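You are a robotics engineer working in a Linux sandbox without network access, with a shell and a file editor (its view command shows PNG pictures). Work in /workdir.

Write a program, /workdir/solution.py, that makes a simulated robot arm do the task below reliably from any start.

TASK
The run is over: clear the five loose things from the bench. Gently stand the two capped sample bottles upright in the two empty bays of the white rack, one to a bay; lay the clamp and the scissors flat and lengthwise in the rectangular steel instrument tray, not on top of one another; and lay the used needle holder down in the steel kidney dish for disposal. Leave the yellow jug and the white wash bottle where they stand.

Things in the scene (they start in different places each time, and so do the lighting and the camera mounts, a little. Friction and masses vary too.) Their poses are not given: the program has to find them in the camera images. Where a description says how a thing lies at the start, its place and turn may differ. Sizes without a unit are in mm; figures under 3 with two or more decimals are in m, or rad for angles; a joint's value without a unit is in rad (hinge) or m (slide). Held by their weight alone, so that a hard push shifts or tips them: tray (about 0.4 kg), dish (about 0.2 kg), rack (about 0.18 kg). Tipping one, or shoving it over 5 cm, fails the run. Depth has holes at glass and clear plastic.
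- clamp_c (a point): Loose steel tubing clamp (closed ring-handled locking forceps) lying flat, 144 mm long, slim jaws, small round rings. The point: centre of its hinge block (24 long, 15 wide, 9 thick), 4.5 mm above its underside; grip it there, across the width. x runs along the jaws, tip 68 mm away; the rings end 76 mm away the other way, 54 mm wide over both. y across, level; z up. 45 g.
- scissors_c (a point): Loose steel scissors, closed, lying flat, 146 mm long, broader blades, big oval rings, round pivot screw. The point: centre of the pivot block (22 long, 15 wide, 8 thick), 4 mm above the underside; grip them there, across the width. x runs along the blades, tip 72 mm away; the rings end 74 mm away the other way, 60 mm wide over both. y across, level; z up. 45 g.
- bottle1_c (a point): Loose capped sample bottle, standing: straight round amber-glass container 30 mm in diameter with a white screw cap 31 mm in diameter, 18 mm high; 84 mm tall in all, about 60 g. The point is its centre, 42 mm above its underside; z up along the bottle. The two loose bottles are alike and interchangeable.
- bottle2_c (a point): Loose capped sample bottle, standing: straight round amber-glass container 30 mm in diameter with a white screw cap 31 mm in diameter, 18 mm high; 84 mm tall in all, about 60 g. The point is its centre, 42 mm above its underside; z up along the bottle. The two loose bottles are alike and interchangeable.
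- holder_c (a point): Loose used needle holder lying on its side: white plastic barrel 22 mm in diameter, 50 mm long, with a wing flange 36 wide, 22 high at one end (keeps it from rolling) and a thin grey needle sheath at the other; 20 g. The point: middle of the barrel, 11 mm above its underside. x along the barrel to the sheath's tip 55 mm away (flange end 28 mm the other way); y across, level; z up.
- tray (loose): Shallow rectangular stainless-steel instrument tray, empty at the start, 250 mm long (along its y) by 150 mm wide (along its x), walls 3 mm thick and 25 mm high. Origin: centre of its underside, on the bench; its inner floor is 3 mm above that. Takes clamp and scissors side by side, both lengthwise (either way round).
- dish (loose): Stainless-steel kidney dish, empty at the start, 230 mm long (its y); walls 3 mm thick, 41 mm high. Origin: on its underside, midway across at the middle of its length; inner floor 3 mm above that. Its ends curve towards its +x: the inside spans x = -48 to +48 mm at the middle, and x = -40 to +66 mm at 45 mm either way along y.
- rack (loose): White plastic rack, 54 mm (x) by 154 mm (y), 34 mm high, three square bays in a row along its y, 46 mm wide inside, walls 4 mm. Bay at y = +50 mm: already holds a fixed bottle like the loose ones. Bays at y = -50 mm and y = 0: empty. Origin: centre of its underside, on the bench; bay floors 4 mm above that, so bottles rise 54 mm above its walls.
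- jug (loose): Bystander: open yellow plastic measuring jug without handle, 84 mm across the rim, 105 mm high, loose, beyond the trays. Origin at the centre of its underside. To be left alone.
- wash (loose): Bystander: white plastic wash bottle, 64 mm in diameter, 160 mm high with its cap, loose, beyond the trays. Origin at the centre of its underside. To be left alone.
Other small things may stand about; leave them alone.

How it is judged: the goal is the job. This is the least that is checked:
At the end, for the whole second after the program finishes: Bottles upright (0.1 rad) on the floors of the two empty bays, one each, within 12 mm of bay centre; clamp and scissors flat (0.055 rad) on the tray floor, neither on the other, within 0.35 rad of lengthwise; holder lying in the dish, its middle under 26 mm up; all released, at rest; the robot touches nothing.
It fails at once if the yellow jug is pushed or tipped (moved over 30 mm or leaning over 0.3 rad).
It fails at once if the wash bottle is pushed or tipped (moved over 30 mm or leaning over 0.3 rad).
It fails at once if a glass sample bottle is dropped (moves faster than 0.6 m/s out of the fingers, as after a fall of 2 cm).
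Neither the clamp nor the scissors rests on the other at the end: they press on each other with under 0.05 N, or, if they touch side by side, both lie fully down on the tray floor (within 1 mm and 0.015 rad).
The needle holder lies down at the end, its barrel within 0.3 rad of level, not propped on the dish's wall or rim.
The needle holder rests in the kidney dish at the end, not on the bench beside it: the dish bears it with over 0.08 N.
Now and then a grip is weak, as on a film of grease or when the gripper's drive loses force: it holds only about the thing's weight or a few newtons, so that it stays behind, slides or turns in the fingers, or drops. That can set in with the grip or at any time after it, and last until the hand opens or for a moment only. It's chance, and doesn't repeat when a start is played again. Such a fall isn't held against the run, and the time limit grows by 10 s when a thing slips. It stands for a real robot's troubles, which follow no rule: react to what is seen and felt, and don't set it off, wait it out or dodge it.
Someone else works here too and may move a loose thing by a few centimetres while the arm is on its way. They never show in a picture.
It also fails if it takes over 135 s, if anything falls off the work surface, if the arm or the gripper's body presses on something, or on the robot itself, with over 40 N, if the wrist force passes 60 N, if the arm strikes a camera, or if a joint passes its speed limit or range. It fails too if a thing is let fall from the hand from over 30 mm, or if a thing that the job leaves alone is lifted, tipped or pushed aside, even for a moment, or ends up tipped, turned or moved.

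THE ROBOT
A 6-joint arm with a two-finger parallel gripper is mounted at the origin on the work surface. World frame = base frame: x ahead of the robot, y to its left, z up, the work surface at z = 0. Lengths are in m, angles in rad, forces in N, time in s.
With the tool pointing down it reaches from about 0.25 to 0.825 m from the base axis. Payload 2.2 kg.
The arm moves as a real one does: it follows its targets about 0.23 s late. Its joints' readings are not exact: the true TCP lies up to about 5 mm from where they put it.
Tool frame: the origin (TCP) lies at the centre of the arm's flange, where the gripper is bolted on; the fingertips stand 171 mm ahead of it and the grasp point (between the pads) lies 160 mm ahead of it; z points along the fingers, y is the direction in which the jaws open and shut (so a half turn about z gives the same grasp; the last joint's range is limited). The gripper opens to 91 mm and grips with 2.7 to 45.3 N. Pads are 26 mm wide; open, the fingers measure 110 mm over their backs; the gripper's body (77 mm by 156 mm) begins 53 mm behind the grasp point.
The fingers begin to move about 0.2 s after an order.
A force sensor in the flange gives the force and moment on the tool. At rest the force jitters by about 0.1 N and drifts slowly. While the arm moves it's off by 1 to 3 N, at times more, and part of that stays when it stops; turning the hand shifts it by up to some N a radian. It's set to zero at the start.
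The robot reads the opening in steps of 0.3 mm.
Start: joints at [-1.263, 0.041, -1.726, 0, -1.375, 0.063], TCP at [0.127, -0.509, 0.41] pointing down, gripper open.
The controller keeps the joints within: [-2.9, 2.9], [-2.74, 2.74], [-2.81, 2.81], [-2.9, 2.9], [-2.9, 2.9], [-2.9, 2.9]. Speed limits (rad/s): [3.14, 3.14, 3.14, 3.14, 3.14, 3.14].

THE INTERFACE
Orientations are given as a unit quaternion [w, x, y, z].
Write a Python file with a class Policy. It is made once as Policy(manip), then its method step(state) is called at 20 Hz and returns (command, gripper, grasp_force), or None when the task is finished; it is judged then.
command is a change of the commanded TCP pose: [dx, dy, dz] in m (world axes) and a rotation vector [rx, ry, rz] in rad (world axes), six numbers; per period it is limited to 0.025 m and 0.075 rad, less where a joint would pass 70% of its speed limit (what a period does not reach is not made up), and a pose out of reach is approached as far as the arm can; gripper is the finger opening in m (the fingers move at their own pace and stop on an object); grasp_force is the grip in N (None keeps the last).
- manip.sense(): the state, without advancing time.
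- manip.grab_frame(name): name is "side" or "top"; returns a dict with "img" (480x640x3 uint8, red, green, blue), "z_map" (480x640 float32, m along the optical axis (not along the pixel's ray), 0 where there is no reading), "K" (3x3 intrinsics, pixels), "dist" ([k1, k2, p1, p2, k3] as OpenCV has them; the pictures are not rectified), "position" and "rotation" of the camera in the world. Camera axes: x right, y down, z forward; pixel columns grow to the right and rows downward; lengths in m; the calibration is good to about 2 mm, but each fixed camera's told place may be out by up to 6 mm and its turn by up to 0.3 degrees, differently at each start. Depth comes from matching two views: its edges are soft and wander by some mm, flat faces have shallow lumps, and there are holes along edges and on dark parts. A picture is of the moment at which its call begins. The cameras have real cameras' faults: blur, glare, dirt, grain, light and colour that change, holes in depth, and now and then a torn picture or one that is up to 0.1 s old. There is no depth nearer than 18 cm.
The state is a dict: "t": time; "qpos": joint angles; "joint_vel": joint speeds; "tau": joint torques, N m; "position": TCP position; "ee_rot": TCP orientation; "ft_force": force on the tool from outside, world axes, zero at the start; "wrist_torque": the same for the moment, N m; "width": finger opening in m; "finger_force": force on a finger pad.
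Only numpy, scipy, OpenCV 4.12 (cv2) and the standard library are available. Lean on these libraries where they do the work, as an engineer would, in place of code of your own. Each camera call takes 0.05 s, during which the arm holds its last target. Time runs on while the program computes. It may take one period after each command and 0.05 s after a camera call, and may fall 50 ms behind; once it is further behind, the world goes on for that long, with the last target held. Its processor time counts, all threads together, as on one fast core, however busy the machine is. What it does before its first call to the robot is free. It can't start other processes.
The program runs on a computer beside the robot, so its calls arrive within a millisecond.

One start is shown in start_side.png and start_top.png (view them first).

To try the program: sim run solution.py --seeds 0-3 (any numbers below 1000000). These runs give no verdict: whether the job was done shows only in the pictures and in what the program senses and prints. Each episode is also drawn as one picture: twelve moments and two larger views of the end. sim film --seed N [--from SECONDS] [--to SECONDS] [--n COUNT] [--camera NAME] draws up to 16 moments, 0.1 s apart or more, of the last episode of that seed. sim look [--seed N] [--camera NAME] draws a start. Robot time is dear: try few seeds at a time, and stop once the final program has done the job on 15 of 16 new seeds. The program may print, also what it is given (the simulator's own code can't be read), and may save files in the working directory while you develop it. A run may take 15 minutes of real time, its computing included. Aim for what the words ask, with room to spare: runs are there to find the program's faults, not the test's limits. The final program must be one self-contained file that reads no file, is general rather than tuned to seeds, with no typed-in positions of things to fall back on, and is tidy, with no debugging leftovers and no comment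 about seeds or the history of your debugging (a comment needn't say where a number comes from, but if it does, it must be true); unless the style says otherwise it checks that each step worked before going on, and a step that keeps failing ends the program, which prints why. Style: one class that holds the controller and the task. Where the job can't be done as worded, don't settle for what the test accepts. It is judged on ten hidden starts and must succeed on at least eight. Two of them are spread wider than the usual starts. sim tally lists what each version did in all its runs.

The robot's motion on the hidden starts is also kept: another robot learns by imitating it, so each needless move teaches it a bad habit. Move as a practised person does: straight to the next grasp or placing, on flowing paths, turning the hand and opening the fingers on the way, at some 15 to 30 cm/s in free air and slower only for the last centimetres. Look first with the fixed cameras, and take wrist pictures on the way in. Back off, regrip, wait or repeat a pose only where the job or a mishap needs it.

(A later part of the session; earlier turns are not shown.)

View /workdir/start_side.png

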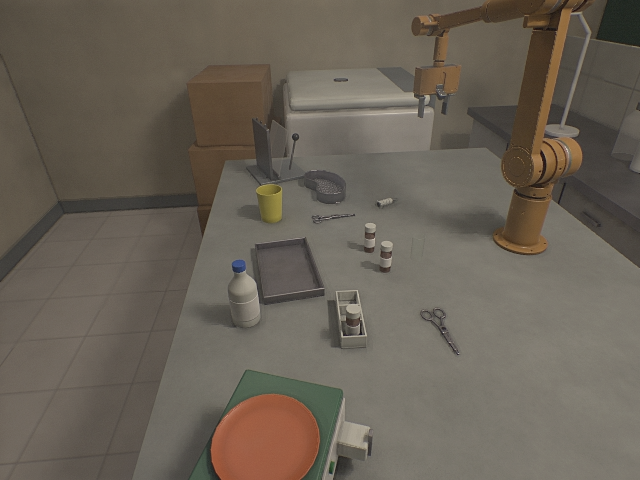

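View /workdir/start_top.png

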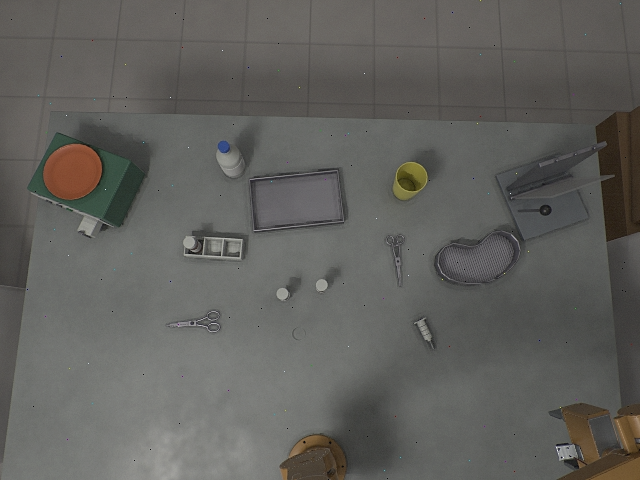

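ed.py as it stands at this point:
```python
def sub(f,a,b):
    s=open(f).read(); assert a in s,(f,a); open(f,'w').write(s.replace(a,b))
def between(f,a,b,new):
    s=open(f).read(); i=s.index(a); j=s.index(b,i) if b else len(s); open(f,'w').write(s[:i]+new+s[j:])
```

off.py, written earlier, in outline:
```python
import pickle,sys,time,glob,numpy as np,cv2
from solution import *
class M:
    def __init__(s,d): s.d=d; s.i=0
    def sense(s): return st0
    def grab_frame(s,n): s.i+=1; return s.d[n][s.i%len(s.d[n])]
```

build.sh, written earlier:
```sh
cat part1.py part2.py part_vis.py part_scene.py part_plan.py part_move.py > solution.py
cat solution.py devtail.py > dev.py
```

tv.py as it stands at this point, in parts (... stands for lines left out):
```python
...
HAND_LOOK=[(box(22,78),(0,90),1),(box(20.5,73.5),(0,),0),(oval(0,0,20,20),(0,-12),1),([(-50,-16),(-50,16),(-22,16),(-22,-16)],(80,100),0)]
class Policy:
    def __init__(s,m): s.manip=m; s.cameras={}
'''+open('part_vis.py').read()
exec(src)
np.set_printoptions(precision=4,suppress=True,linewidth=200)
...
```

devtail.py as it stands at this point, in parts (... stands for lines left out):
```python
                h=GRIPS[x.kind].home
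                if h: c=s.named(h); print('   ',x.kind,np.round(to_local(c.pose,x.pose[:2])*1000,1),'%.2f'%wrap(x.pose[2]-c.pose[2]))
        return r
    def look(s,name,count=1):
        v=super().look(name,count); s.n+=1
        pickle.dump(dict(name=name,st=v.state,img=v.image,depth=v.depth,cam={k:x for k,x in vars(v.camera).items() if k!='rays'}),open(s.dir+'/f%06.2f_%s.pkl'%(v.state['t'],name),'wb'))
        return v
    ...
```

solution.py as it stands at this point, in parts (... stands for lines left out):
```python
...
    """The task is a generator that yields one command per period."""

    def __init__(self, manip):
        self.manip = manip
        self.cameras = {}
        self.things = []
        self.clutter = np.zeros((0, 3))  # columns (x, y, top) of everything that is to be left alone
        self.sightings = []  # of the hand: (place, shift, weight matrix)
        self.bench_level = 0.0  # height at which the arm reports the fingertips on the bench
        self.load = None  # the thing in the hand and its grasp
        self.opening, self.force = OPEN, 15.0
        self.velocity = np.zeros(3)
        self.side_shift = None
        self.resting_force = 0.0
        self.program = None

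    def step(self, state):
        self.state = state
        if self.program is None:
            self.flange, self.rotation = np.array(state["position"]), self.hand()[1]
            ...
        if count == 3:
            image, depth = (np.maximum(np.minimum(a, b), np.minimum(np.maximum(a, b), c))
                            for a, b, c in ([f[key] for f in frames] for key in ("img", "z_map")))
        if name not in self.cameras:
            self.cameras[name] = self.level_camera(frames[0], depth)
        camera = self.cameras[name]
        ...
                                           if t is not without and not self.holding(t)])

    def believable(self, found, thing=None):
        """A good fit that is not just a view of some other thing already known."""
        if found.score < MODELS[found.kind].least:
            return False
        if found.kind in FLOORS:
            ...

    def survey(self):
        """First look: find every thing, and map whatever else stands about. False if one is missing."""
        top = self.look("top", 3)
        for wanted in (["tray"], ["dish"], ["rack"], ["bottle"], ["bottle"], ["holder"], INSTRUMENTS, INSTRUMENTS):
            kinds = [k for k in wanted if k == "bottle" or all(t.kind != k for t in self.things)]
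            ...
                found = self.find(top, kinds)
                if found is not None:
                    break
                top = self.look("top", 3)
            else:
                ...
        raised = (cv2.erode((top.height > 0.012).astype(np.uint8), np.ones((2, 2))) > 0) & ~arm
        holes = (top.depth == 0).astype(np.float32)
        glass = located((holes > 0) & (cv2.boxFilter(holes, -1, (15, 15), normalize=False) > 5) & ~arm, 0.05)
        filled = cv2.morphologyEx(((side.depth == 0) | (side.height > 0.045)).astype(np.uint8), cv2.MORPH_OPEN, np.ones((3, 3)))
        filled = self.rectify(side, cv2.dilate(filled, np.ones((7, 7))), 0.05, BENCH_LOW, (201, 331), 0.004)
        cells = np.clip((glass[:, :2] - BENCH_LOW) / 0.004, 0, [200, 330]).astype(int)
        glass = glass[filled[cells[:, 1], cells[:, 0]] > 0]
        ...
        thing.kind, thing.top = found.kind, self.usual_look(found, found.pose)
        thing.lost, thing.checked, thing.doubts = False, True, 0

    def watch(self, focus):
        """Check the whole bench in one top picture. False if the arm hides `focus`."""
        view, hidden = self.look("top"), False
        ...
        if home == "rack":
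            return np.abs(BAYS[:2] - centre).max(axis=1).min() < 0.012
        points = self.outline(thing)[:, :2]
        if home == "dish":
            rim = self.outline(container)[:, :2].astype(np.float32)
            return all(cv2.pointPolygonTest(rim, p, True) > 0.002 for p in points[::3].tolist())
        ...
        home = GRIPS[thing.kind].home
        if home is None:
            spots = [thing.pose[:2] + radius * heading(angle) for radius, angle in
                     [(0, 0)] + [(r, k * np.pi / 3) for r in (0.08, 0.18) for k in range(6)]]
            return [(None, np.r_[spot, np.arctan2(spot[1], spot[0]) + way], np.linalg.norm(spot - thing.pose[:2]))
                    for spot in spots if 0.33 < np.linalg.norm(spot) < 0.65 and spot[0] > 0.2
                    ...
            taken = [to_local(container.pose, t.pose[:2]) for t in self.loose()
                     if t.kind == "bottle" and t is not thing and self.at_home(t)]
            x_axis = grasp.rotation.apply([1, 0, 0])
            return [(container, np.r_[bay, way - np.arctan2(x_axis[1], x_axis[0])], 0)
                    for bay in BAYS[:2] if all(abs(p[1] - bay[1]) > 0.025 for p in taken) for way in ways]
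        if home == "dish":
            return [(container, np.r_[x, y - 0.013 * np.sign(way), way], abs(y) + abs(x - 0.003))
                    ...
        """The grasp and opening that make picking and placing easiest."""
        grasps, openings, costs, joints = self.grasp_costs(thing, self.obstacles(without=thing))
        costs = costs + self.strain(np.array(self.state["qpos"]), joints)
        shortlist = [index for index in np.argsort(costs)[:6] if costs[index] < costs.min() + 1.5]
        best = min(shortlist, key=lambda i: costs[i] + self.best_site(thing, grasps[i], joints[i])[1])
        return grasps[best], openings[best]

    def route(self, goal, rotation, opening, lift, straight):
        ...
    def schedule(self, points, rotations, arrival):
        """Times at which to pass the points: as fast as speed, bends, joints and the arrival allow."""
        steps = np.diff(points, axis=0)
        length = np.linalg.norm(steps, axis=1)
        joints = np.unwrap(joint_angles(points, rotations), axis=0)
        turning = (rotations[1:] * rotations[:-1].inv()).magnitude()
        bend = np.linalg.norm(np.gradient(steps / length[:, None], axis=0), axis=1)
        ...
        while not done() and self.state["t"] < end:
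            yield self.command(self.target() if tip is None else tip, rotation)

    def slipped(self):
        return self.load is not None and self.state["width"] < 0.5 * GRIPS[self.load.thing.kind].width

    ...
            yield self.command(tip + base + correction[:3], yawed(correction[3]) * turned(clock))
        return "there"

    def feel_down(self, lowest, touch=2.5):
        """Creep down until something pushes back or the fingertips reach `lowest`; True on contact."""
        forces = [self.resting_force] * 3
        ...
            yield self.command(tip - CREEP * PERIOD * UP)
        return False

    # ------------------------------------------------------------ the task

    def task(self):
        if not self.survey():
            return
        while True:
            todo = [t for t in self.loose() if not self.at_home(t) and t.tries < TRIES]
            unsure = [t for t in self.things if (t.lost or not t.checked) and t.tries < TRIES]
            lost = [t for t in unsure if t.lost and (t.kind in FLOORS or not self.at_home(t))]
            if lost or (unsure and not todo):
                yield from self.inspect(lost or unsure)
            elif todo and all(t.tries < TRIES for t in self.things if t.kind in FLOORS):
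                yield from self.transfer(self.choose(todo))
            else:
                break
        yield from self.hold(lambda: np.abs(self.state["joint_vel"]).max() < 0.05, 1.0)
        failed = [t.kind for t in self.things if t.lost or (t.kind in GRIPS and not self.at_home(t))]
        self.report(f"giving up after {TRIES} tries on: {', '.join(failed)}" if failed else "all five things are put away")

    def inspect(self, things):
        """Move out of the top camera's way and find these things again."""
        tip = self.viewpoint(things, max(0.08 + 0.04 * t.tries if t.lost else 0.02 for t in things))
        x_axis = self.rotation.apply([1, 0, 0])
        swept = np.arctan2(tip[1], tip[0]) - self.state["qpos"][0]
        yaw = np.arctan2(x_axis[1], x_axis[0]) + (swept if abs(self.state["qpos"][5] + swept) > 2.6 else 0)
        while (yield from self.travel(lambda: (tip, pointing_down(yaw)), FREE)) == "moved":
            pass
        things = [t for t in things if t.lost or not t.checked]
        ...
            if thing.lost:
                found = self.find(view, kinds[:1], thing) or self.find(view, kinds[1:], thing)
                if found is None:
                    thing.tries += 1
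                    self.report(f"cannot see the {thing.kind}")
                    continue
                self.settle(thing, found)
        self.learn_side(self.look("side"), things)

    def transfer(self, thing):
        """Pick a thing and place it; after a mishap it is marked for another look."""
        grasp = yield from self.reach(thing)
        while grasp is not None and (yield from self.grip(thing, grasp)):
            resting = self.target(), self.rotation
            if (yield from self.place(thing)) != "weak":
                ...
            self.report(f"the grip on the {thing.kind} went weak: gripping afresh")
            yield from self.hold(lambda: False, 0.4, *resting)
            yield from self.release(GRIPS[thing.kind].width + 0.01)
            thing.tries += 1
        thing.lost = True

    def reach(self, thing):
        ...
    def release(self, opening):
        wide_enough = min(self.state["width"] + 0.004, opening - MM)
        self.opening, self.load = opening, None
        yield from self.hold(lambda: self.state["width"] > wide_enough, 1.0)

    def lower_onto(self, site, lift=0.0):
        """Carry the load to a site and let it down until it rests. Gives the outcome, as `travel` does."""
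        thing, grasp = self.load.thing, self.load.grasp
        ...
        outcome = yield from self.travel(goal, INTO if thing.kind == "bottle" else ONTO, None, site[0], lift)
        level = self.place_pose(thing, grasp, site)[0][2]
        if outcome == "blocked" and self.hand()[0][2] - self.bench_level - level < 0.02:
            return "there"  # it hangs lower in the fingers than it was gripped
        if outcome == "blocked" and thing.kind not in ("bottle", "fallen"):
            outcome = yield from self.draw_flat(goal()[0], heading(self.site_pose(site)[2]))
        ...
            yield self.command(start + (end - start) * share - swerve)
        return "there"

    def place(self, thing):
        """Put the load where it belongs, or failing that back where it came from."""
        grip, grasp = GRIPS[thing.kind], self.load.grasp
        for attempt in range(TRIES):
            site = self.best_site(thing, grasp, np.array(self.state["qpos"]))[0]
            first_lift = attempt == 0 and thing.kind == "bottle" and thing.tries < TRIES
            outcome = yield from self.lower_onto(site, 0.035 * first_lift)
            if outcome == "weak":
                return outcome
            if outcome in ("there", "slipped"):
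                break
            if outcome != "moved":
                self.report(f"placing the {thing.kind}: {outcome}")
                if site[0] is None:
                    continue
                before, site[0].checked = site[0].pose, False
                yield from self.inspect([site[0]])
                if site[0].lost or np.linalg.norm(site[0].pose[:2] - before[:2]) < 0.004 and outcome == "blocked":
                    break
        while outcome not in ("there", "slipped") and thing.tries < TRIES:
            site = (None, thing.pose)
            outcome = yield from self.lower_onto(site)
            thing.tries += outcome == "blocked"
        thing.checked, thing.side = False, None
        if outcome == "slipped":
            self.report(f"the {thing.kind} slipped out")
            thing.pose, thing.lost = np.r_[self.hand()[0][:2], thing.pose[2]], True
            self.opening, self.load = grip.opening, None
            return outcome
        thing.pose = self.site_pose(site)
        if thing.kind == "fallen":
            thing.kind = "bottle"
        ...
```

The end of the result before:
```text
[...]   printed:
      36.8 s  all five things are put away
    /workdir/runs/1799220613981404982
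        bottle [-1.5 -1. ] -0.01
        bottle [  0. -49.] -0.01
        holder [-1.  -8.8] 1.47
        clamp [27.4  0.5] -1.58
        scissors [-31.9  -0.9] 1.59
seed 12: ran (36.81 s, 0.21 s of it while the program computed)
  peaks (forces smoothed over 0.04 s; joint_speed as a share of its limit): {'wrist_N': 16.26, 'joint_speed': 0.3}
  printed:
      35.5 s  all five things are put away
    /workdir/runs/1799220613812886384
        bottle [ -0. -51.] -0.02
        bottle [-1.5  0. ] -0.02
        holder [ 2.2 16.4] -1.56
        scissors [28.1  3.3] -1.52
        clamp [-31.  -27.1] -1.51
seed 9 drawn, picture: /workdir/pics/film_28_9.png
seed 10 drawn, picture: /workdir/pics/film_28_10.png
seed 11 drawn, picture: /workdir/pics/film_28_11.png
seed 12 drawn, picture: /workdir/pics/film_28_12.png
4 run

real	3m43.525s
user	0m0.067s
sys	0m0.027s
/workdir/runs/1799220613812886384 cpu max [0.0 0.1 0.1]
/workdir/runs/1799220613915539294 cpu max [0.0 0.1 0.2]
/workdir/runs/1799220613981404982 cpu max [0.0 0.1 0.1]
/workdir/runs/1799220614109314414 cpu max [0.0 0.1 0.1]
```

```bash
cd /workdir; python3 - <<'E'
from ed import *
f='part_vis.py'
between(f,"    def look(",'        if name not in self.cameras','''    def look(self, name, careful=False):
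        """A picture (the median of three, if careful) with the height above the bench of every pixel."""
        state = self.manip.sense()
        frames = [self.manip.grab_frame(name) for _ in range(3 if careful else 1)]
        image, depth = frames[0]["img"], frames[0]["z_map"]
        if careful:
            image, depth = (np.maximum(np.minimum(a, b), np.minimum(np.maximum(a, b), c))
                            for a, b, c in ([f[key] for f in frames] for key in ("img", "z_map")))
''')
sub('devtail.py',"def look(s,name,count=1):\n        v=super().look(name,count)","def look(s,name,careful=False):\n        v=super().look(name,careful)")
f='part2.py'
between(f,"        self.manip = manip","    def step(",'''        self.manip = manip
        self.state = self.program = None
        self.cameras = {}
        self.things = []
        self.clutter = np.zeros((0, 3))  # columns (x, y, top) of everything that is to be left alone
        self.side_shift = None  # of the side camera's frame against the top camera's
        self.sightings = []  # of the hand: (place, shift, weight matrix)
        self.bench_level = 0.0  # height at which the arm reports the fingertips on the bench
        self.flange = self.rotation = self.sent_at = None  # the commanded pose and when it was sent
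        self.velocity = np.zeros(3)  # of the commanded fingertips
        self.opening, self.force = OPEN, 15.0
        self.resting_force = 0.0  # upward force on the tool while it touches nothing
        self.load = None  # the thing in the hand and its grasp

''')
f='part_scene.py'
sub(f,'self.look("top", 3)','self.look("top", careful=True)')
sub(f,'''        filled = cv2.morphologyEx(((side.depth == 0) | (side.height > 0.045)).astype(np.uint8), cv2.MORPH_OPEN, np.ones((3, 3)))
''','''        filled = ((side.depth == 0) | (side.height > 0.045)).astype(np.uint8)
        filled = cv2.morphologyEx(filled, cv2.MORPH_OPEN, np.ones((3, 3)))
''')
sub(f,'''"""A good fit that is not just a view of some other thing already known."""
        if found.score < MODELS[found.kind].least:''','''"""A good fit, within the arm's reach, that is not just a view of some other thing already known."""
        if found.score < MODELS[found.kind].least or not 0.2 < np.linalg.norm(found.pose[:2]) < 0.85:''')
sub(f,"    def watch(self, focus):","    def watch(self, focus):")
f='part_plan.py'
sub(f,"for r in (0.08, 0.18) for k","for r in (0.08, 0.16, 0.26) for k")
between(f,"            return [(container, np.r_[bay,",'        if home == "dish"','''            return [(container, np.r_[bay, way + skew - np.arctan2(x_axis[1], x_axis[0])], abs(skew))
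                    for bay in BAYS[:2] if all(abs(p[1] - bay[1]) > 0.025 for p in taken)
                    for way in ways for skew in (-0.8, -0.4, 0, 0.4, 0.8)]
''')
between(f,"        shortlist =","        return grasps[best]",'''        best, least = 0, np.inf
        for index in np.argsort(costs)[:6]:
            if costs[index] < least:
                total = costs[index] + self.best_site(thing, grasps[index], joints[index])[1]
                best, least = (index, total) if total < least else (best, least)
''')
sub(f,"length = np.linalg.norm(steps, axis=1)\n","length = np.maximum(np.linalg.norm(steps, axis=1), 1e-6)\n")
f='part_move.py'
sub(f,'self.look("top", 3)','self.look("top", careful=True)')
sub(f,'''    def slipped(self):''','''    def resync(self):
        """With the arm at rest: if it has not carried out all of its orders, take its pose as the target."""
        tip, rotation = self.hand()
        if np.linalg.norm(tip - self.target()) > 0.008 and np.abs(self.state["joint_vel"]).max() < 0.02:
            self.flange, self.rotation = np.array(self.state["position"]), rotation

    def slipped(self):''')
between(f,"    def feel_down(","    # ------------------------------------------------------------ the task",'''    def feel_down(self, lowest):
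        """Creep down until something pushes back or the fingertips reach `lowest`; True on contact."""
        forces, lowest = [self.resting_force] * 3, lowest + self.bench_level
        while self.hand()[0][2] > lowest and self.target()[2] > lowest - 0.008 and not self.slipped():
            catching_up = self.hand()[0][2] - self.target()[2] > 0.008  # the force is noisier then
            force = self.state["ft_force"][2]
            if force - np.median(forces[-8:]) > (6 if catching_up else 2.5):
                return True
            forces.append(force)
            yield self.command(self.target() - CREEP * PERIOD * UP)
        return False

''')
between(f,"    def task(","    def inspect(",'''    def task(self):
        if not self.survey():
            return
        while True:
            hopeful = [t for t in self.things if t.tries < TRIES]
            lost = [t for t in hopeful if t.lost]
            todo = [t for t in hopeful if t.kind in GRIPS and not self.at_home(t)]
            unchecked = [t for t in hopeful if not t.checked]
            if lost or (unchecked and not todo):
                yield from self.inspect(lost or unchecked)
            elif todo and not any(t.lost for t in self.things if t.kind in FLOORS):
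                yield from self.transfer(self.choose(todo))
            else:
                break
        if self.target()[2] < 0.1:
            yield from self.inspect(self.things)
        yield from self.hold(lambda: np.abs(self.state["joint_vel"]).max() < 0.05, 1.0)
        failed = [t.kind for t in self.things if t.lost or (t.kind in GRIPS and not self.at_home(t))]
        if failed:
            self.report(f"giving up: {TRIES} tries were not enough for the {' and the '.join(failed)}")
        else:
            self.report("all five things are put away")

''')
sub(f,'''        self.learn_side(self.look("side"), things)
''','''        self.learn_side(self.look("side"), things)
        self.state = self.manip.sense()
        self.resync()
''')
sub(f,'''"""Move out of the top camera's way and find these things again."""''','''"""Move out of the top camera's way and find again those of these things that are in doubt."""''')
sub(f,'''        grasp = yield from self.reach(thing)
        while grasp is not None and (yield from self.grip(thing, grasp)):''','''        bench_level = self.bench_level
        grasp = yield from self.reach(thing)
        while grasp is not None and thing.tries <= TRIES and (yield from self.grip(thing, grasp)):''')
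sub(f,'''            thing.tries += 1
        thing.lost = True
''','''            thing.tries += 1
        thing.lost, self.bench_level = True, bench_level  # what was felt may not have been the bench
''')
sub(f,'''lambda: self.state["width"] > wide_enough, 1.0)
''','''lambda: self.state["width"] > wide_enough, 1.0)
        self.resync()
''')
sub(f,'''            return "there"  # it hangs lower''','''            outcome = "there"  # it hangs lower''')
between(f,"    def place(",None,'''    def place(self, thing):
        """Put the load where it belongs, or failing that back where it came from. Gives the outcome."""
        grip, grasp = GRIPS[thing.kind], self.load.grasp
        lift = 0.035 if thing.kind == "bottle" else 0.0  # straight up, so as not to topple one that stays behind
        for _ in range(TRIES):
            site = self.best_site(thing, grasp, np.array(self.state["qpos"]))[0]
            outcome, lift = (yield from self.lower_onto(site, lift)), 0.0
            if outcome in ("blocked", "lost") and site[0] is not None:
                self.report(f"taking the {thing.kind} to the {site[0].kind}: {outcome}")
                container, before = site[0], site[0].pose
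                container.checked = False
                yield from self.inspect([container])
                if container.lost or (outcome == "blocked" and np.linalg.norm((container.pose - before)[:2]) < 0.004):
                    break
            elif outcome != "moved":
                break
        while outcome in ("blocked", "lost", "moved") and thing.tries <= TRIES:
            site = (None, thing.pose)
            outcome = yield from self.lower_onto(site)
            thing.tries += outcome == "blocked"
        if outcome == "slipped":
            self.report(f"the {thing.kind} slipped out")
            thing.pose, thing.lost, thing.checked = np.r_[self.hand()[0][:2], thing.pose[2]], True, False
            self.opening, self.load = grip.opening, None
        elif outcome != "weak":
            thing.pose, thing.side, thing.checked = self.site_pose(site), None, False
            thing.kind = "bottle" if thing.kind == "fallen" else thing.kind
            yield from self.release(grip.width + 0.014)
        return outcome
''')
E
cat > firsttail.py <<'E'

_Dev = Policy
class Policy(_Dev):
    """dev only: go for the clamp first"""
    def choose(s,todo):
        return next((t for t in todo if t.kind=='clamp'),None) or super().choose(todo)
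E
echo 'cat dev.py firsttail.py > first.py' >> build.sh; sh build.sh; awk 'length>120' solution.py; cat > crowd.py <<'E'
from off import *
p=setup(0); p.survey(); base=p.clutter.copy()
def wash(c): return np.vstack([np.c_[trace(oval(0,0,32,32),6)*MM+c,np.full(len(trace(oval(0,0,32,32),6)),.125)],np.c_[trace(oval(0,0,16,16),6)*MM+c,np.full(len(trace(oval(0,0,16,16),6)),.16)]])
def jug(c): return np.c_[trace(oval(0,0,42,42),6)*MM+c,np.full(len(trace(oval(0,0,42,42),6)),.105)]
def tube(c): return np.c_[trace(oval(0,0,18,18),6)*MM+c,np.full(len(trace(oval(0,0,18,18),6)),.1)]
P0=[t.pose for t in p.things]
for name,extra,kinds in [('wash at rack',lambda y:wash(to_world(p.named('rack').pose,[.084,y-.025])),['bottle']),('jug at tray',lambda y:jug(to_world(p.named('tray').pose,[-.135,y])),INSTRUMENTS),('wash at dish',lambda y:wash(to_world(p.named('dish').pose,[.11,y])),['holder']),
    ('tube at holder',lambda y:tube(to_world(P0[5],[y/2,.08])),['holder']),('tube at clamp',lambda y:tube(to_world(P0[6],[y/2,-.085])),['clamp'])]:
  for y in (-.025,0,.025):
    for t,ps in zip(p.things,P0): t.pose=ps
    p.clutter=np.vstack([base,extra(y)]); s=''
    for x in [t for t in p.things if t.kind in kinds]:
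        t0=time.time(); g,o=p.best_grasp(x); dt=time.time()-t0; tip,R=p.pick_pose(x,g); r1=p.room(tip,R,p.boxes(o),p.obstacles(without=x))[0]
        site,c=p.best_site(x,g,joint_angles(tip,R)[0]); t2,R2=p.place_pose(x,g,site); r2=p.room(t2,R2,p.boxes(GRIPS[x.kind].width+.014),p.obstacles(without=x))[0]; r3=p.room(t2,R2,p.boxes(.04),p.clutter)[0]
        s+=' | lean %d pick %.0f site %s room %.0f/%.0f dt %.2f'%(g.cost>0,r1*1e3,site[1],r2*1e3,r3*1e3,dt); x.pose=p.site_pose(site)
    print(name,y,s)
E
OMP_NUM_THREADS=1 python3 crowd.py; (sim run first.py --seeds 2; sim run first.py --seeds 8) 2>&1 | grep -v 'feel True'
```

```text
wash at rack -0.025  | lean 0 pick 50 site [0.    0.    0.361] room 18/24 dt 0.06 | lean 0 pick 50 site [ 0.    -0.05   0.368] room 5/5 dt 0.05
wash at rack 0  | lean 0 pick 50 site [ 0.    -0.05   1.124] room 23/23 dt 0.04 | lean 0 pick 50 site [0.    0.    0.368] room 7/23 dt 0.03
wash at rack 0.025  | lean 0 pick 50 site [ 0.    -0.05   1.524] room 24/24 dt 0.04 | lean 0 pick 50 site [0.    0.    0.368] room 5/5 dt 0.03
jug at tray -0.025  | lean 0 pick 50 site [0.03  0.    1.571] room 19/45 dt 0.03 | lean 0 pick 50 site [-0.022  0.032  1.571] room 8/8 dt 0.03
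jug at tray 0  | lean 0 pick 50 site [0.03  0.    1.571] room 19/45 dt 0.03 | lean 1 pick 36 site [-0.03  -0.032 -1.571] room 19/21 dt 0.10
jug at tray 0.025  | lean 0 pick 50 site [0.03  0.    1.571] room 19/45 dt 0.03 | lean 0 pick 50 site [-0.022 -0.032 -1.571] room 8/8 dt 0.03
wash at dish -0.025  | lean 0 pick 49 site [ 0.003  0.043 -1.571] room 13/21 dt 0.01
wash at dish 0  | lean 0 pick 49 site [-0.012  0.013 -1.571] room 8/12 dt 0.01
wash at dish 0.025  | lean 0 pick 49 site [ 0.003 -0.043  1.571] room 13/21 dt 0.02
tube at holder -0.025  | lean 1 pick -2 site [ 0.003 -0.013  1.571] room 13/50 dt 0.02
tube at holder 0  | lean 1 pick 7 site [ 0.003 -0.013  1.571] room 13/50 dt 0.01
tube at holder 0.025  | lean 1 pick 17 site [ 0.003 -0.013  1.571] room 13/50 dt 0.02
tube at clamp -0.025  | lean 1 pick 19 site [0.03  0.    1.571] room 19/50 dt 0.03
tube at clamp 0  | lean 1 pick 9 site [0.03  0.    1.571] room 19/50 dt 0.03
tube at clamp 0.025  | lean 1 pick 19 site [0.03  0.    1.571] room 19/50 dt 0.05
seed 2: ran (38.07 s, 0.27 s of it while the program computed)
  peaks (forces smoothed over 0.04 s; joint_speed as a share of its limit): {'wrist_N': 17.42, 'joint_speed': 0.32}; upsets: ['clamp was moved 19 mm at 2.2 s']
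  printed:
       2.6 s  the clamp has moved by [ 9. -9.] mm
       5.0 s  grip clamp [ 0.511 -0.187  3.409] z 0.4  w 14.8 f 25.5 tip [ 0.7 -0.  -0.1]
      10.6 s  grip bottle [0.544 0.109 0.   ] z 55.4  w 30.3 f 16.1 tip [ 0.7  2.7 54.9]
      17.8 s  grip bottle [ 0.382 -0.308  0.   ] z 55.4  w 30.3 f 16.1 tip [-0.1 -0.2 54.9]
      24.8 s  grip holder [0.481 0.046 4.982] z 6.5  w 21.8 f 14.0 tip [1.2 0.  6. ]
      31.3 s  grip scissors [0.413 0.39  2.261] z 0.5  w 14.8 f 25.7 tip [ 2.9  0.  -0.2]
      36.8 s  all five things are put away
    /workdir/runs/1799220923598067147
        bottle [-0.   2.1] 0.25
        bottle [  0.  -52.1] 0.25
        holder [ 0.4 16.4] -1.57
        scissors [-33.   0.] -1.58
        clamp [25.9 -8.8] 1.57
seed 2 drawn, picture: /workdir/pics/film_29_2.png
1 run
seed 8: ran (37.37 s, 0.27 s of it while the program computed)
  peaks (forces smoothed over 0.04 s; joint_speed as a share of its limit): {'wrist_N': 17.14, 'joint_speed': 0.48}; upsets: ['clamp was moved 16 mm at 1.9 s']
  printed:
       2.0 s  the clamp has moved by [ 9. 13.] mm
       4.6 s  grip clamp [ 0.424 -0.316  0.552] z 1.2  w 14.8 f 25.0 tip [1.7 0.  0.7]
      11.2 s  grip scissors [ 0.499 -0.055  5.349] z 0.3  w 14.8 f 25.4 tip [ 2.   0.  -0.1]
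      17.2 s  grip bottle [ 0.395 -0.169  0.   ] z 55.3  w 30.3 f 16.1 tip [-0.1  0.5 54.9]
      23.9 s  grip bottle [0.338 0.362 0.   ] z 55.3  w 30.3 f 16.1 tip [ 0.2  1.1 54.9]
      30.2 s  grip holder [ 0.381  0.228 -0.   ] z 6.4  w 21.8 f 14.1 tip [1.4 0.  6. ]
      36.1 s  all five things are put away
    /workdir/runs/1799221162705075672
        bottle [  0.5 -49.9] -0.22
        bottle [ 0.1 -0.5] 0.17
        holder [ 2.1 11.4] -1.53
        clamp [-25.2  -2.1] 1.57
        scissors [29.3 -1.4] -1.56
seed 8 drawn, picture: /workdir/pics/film_30_8.png
1 run
```

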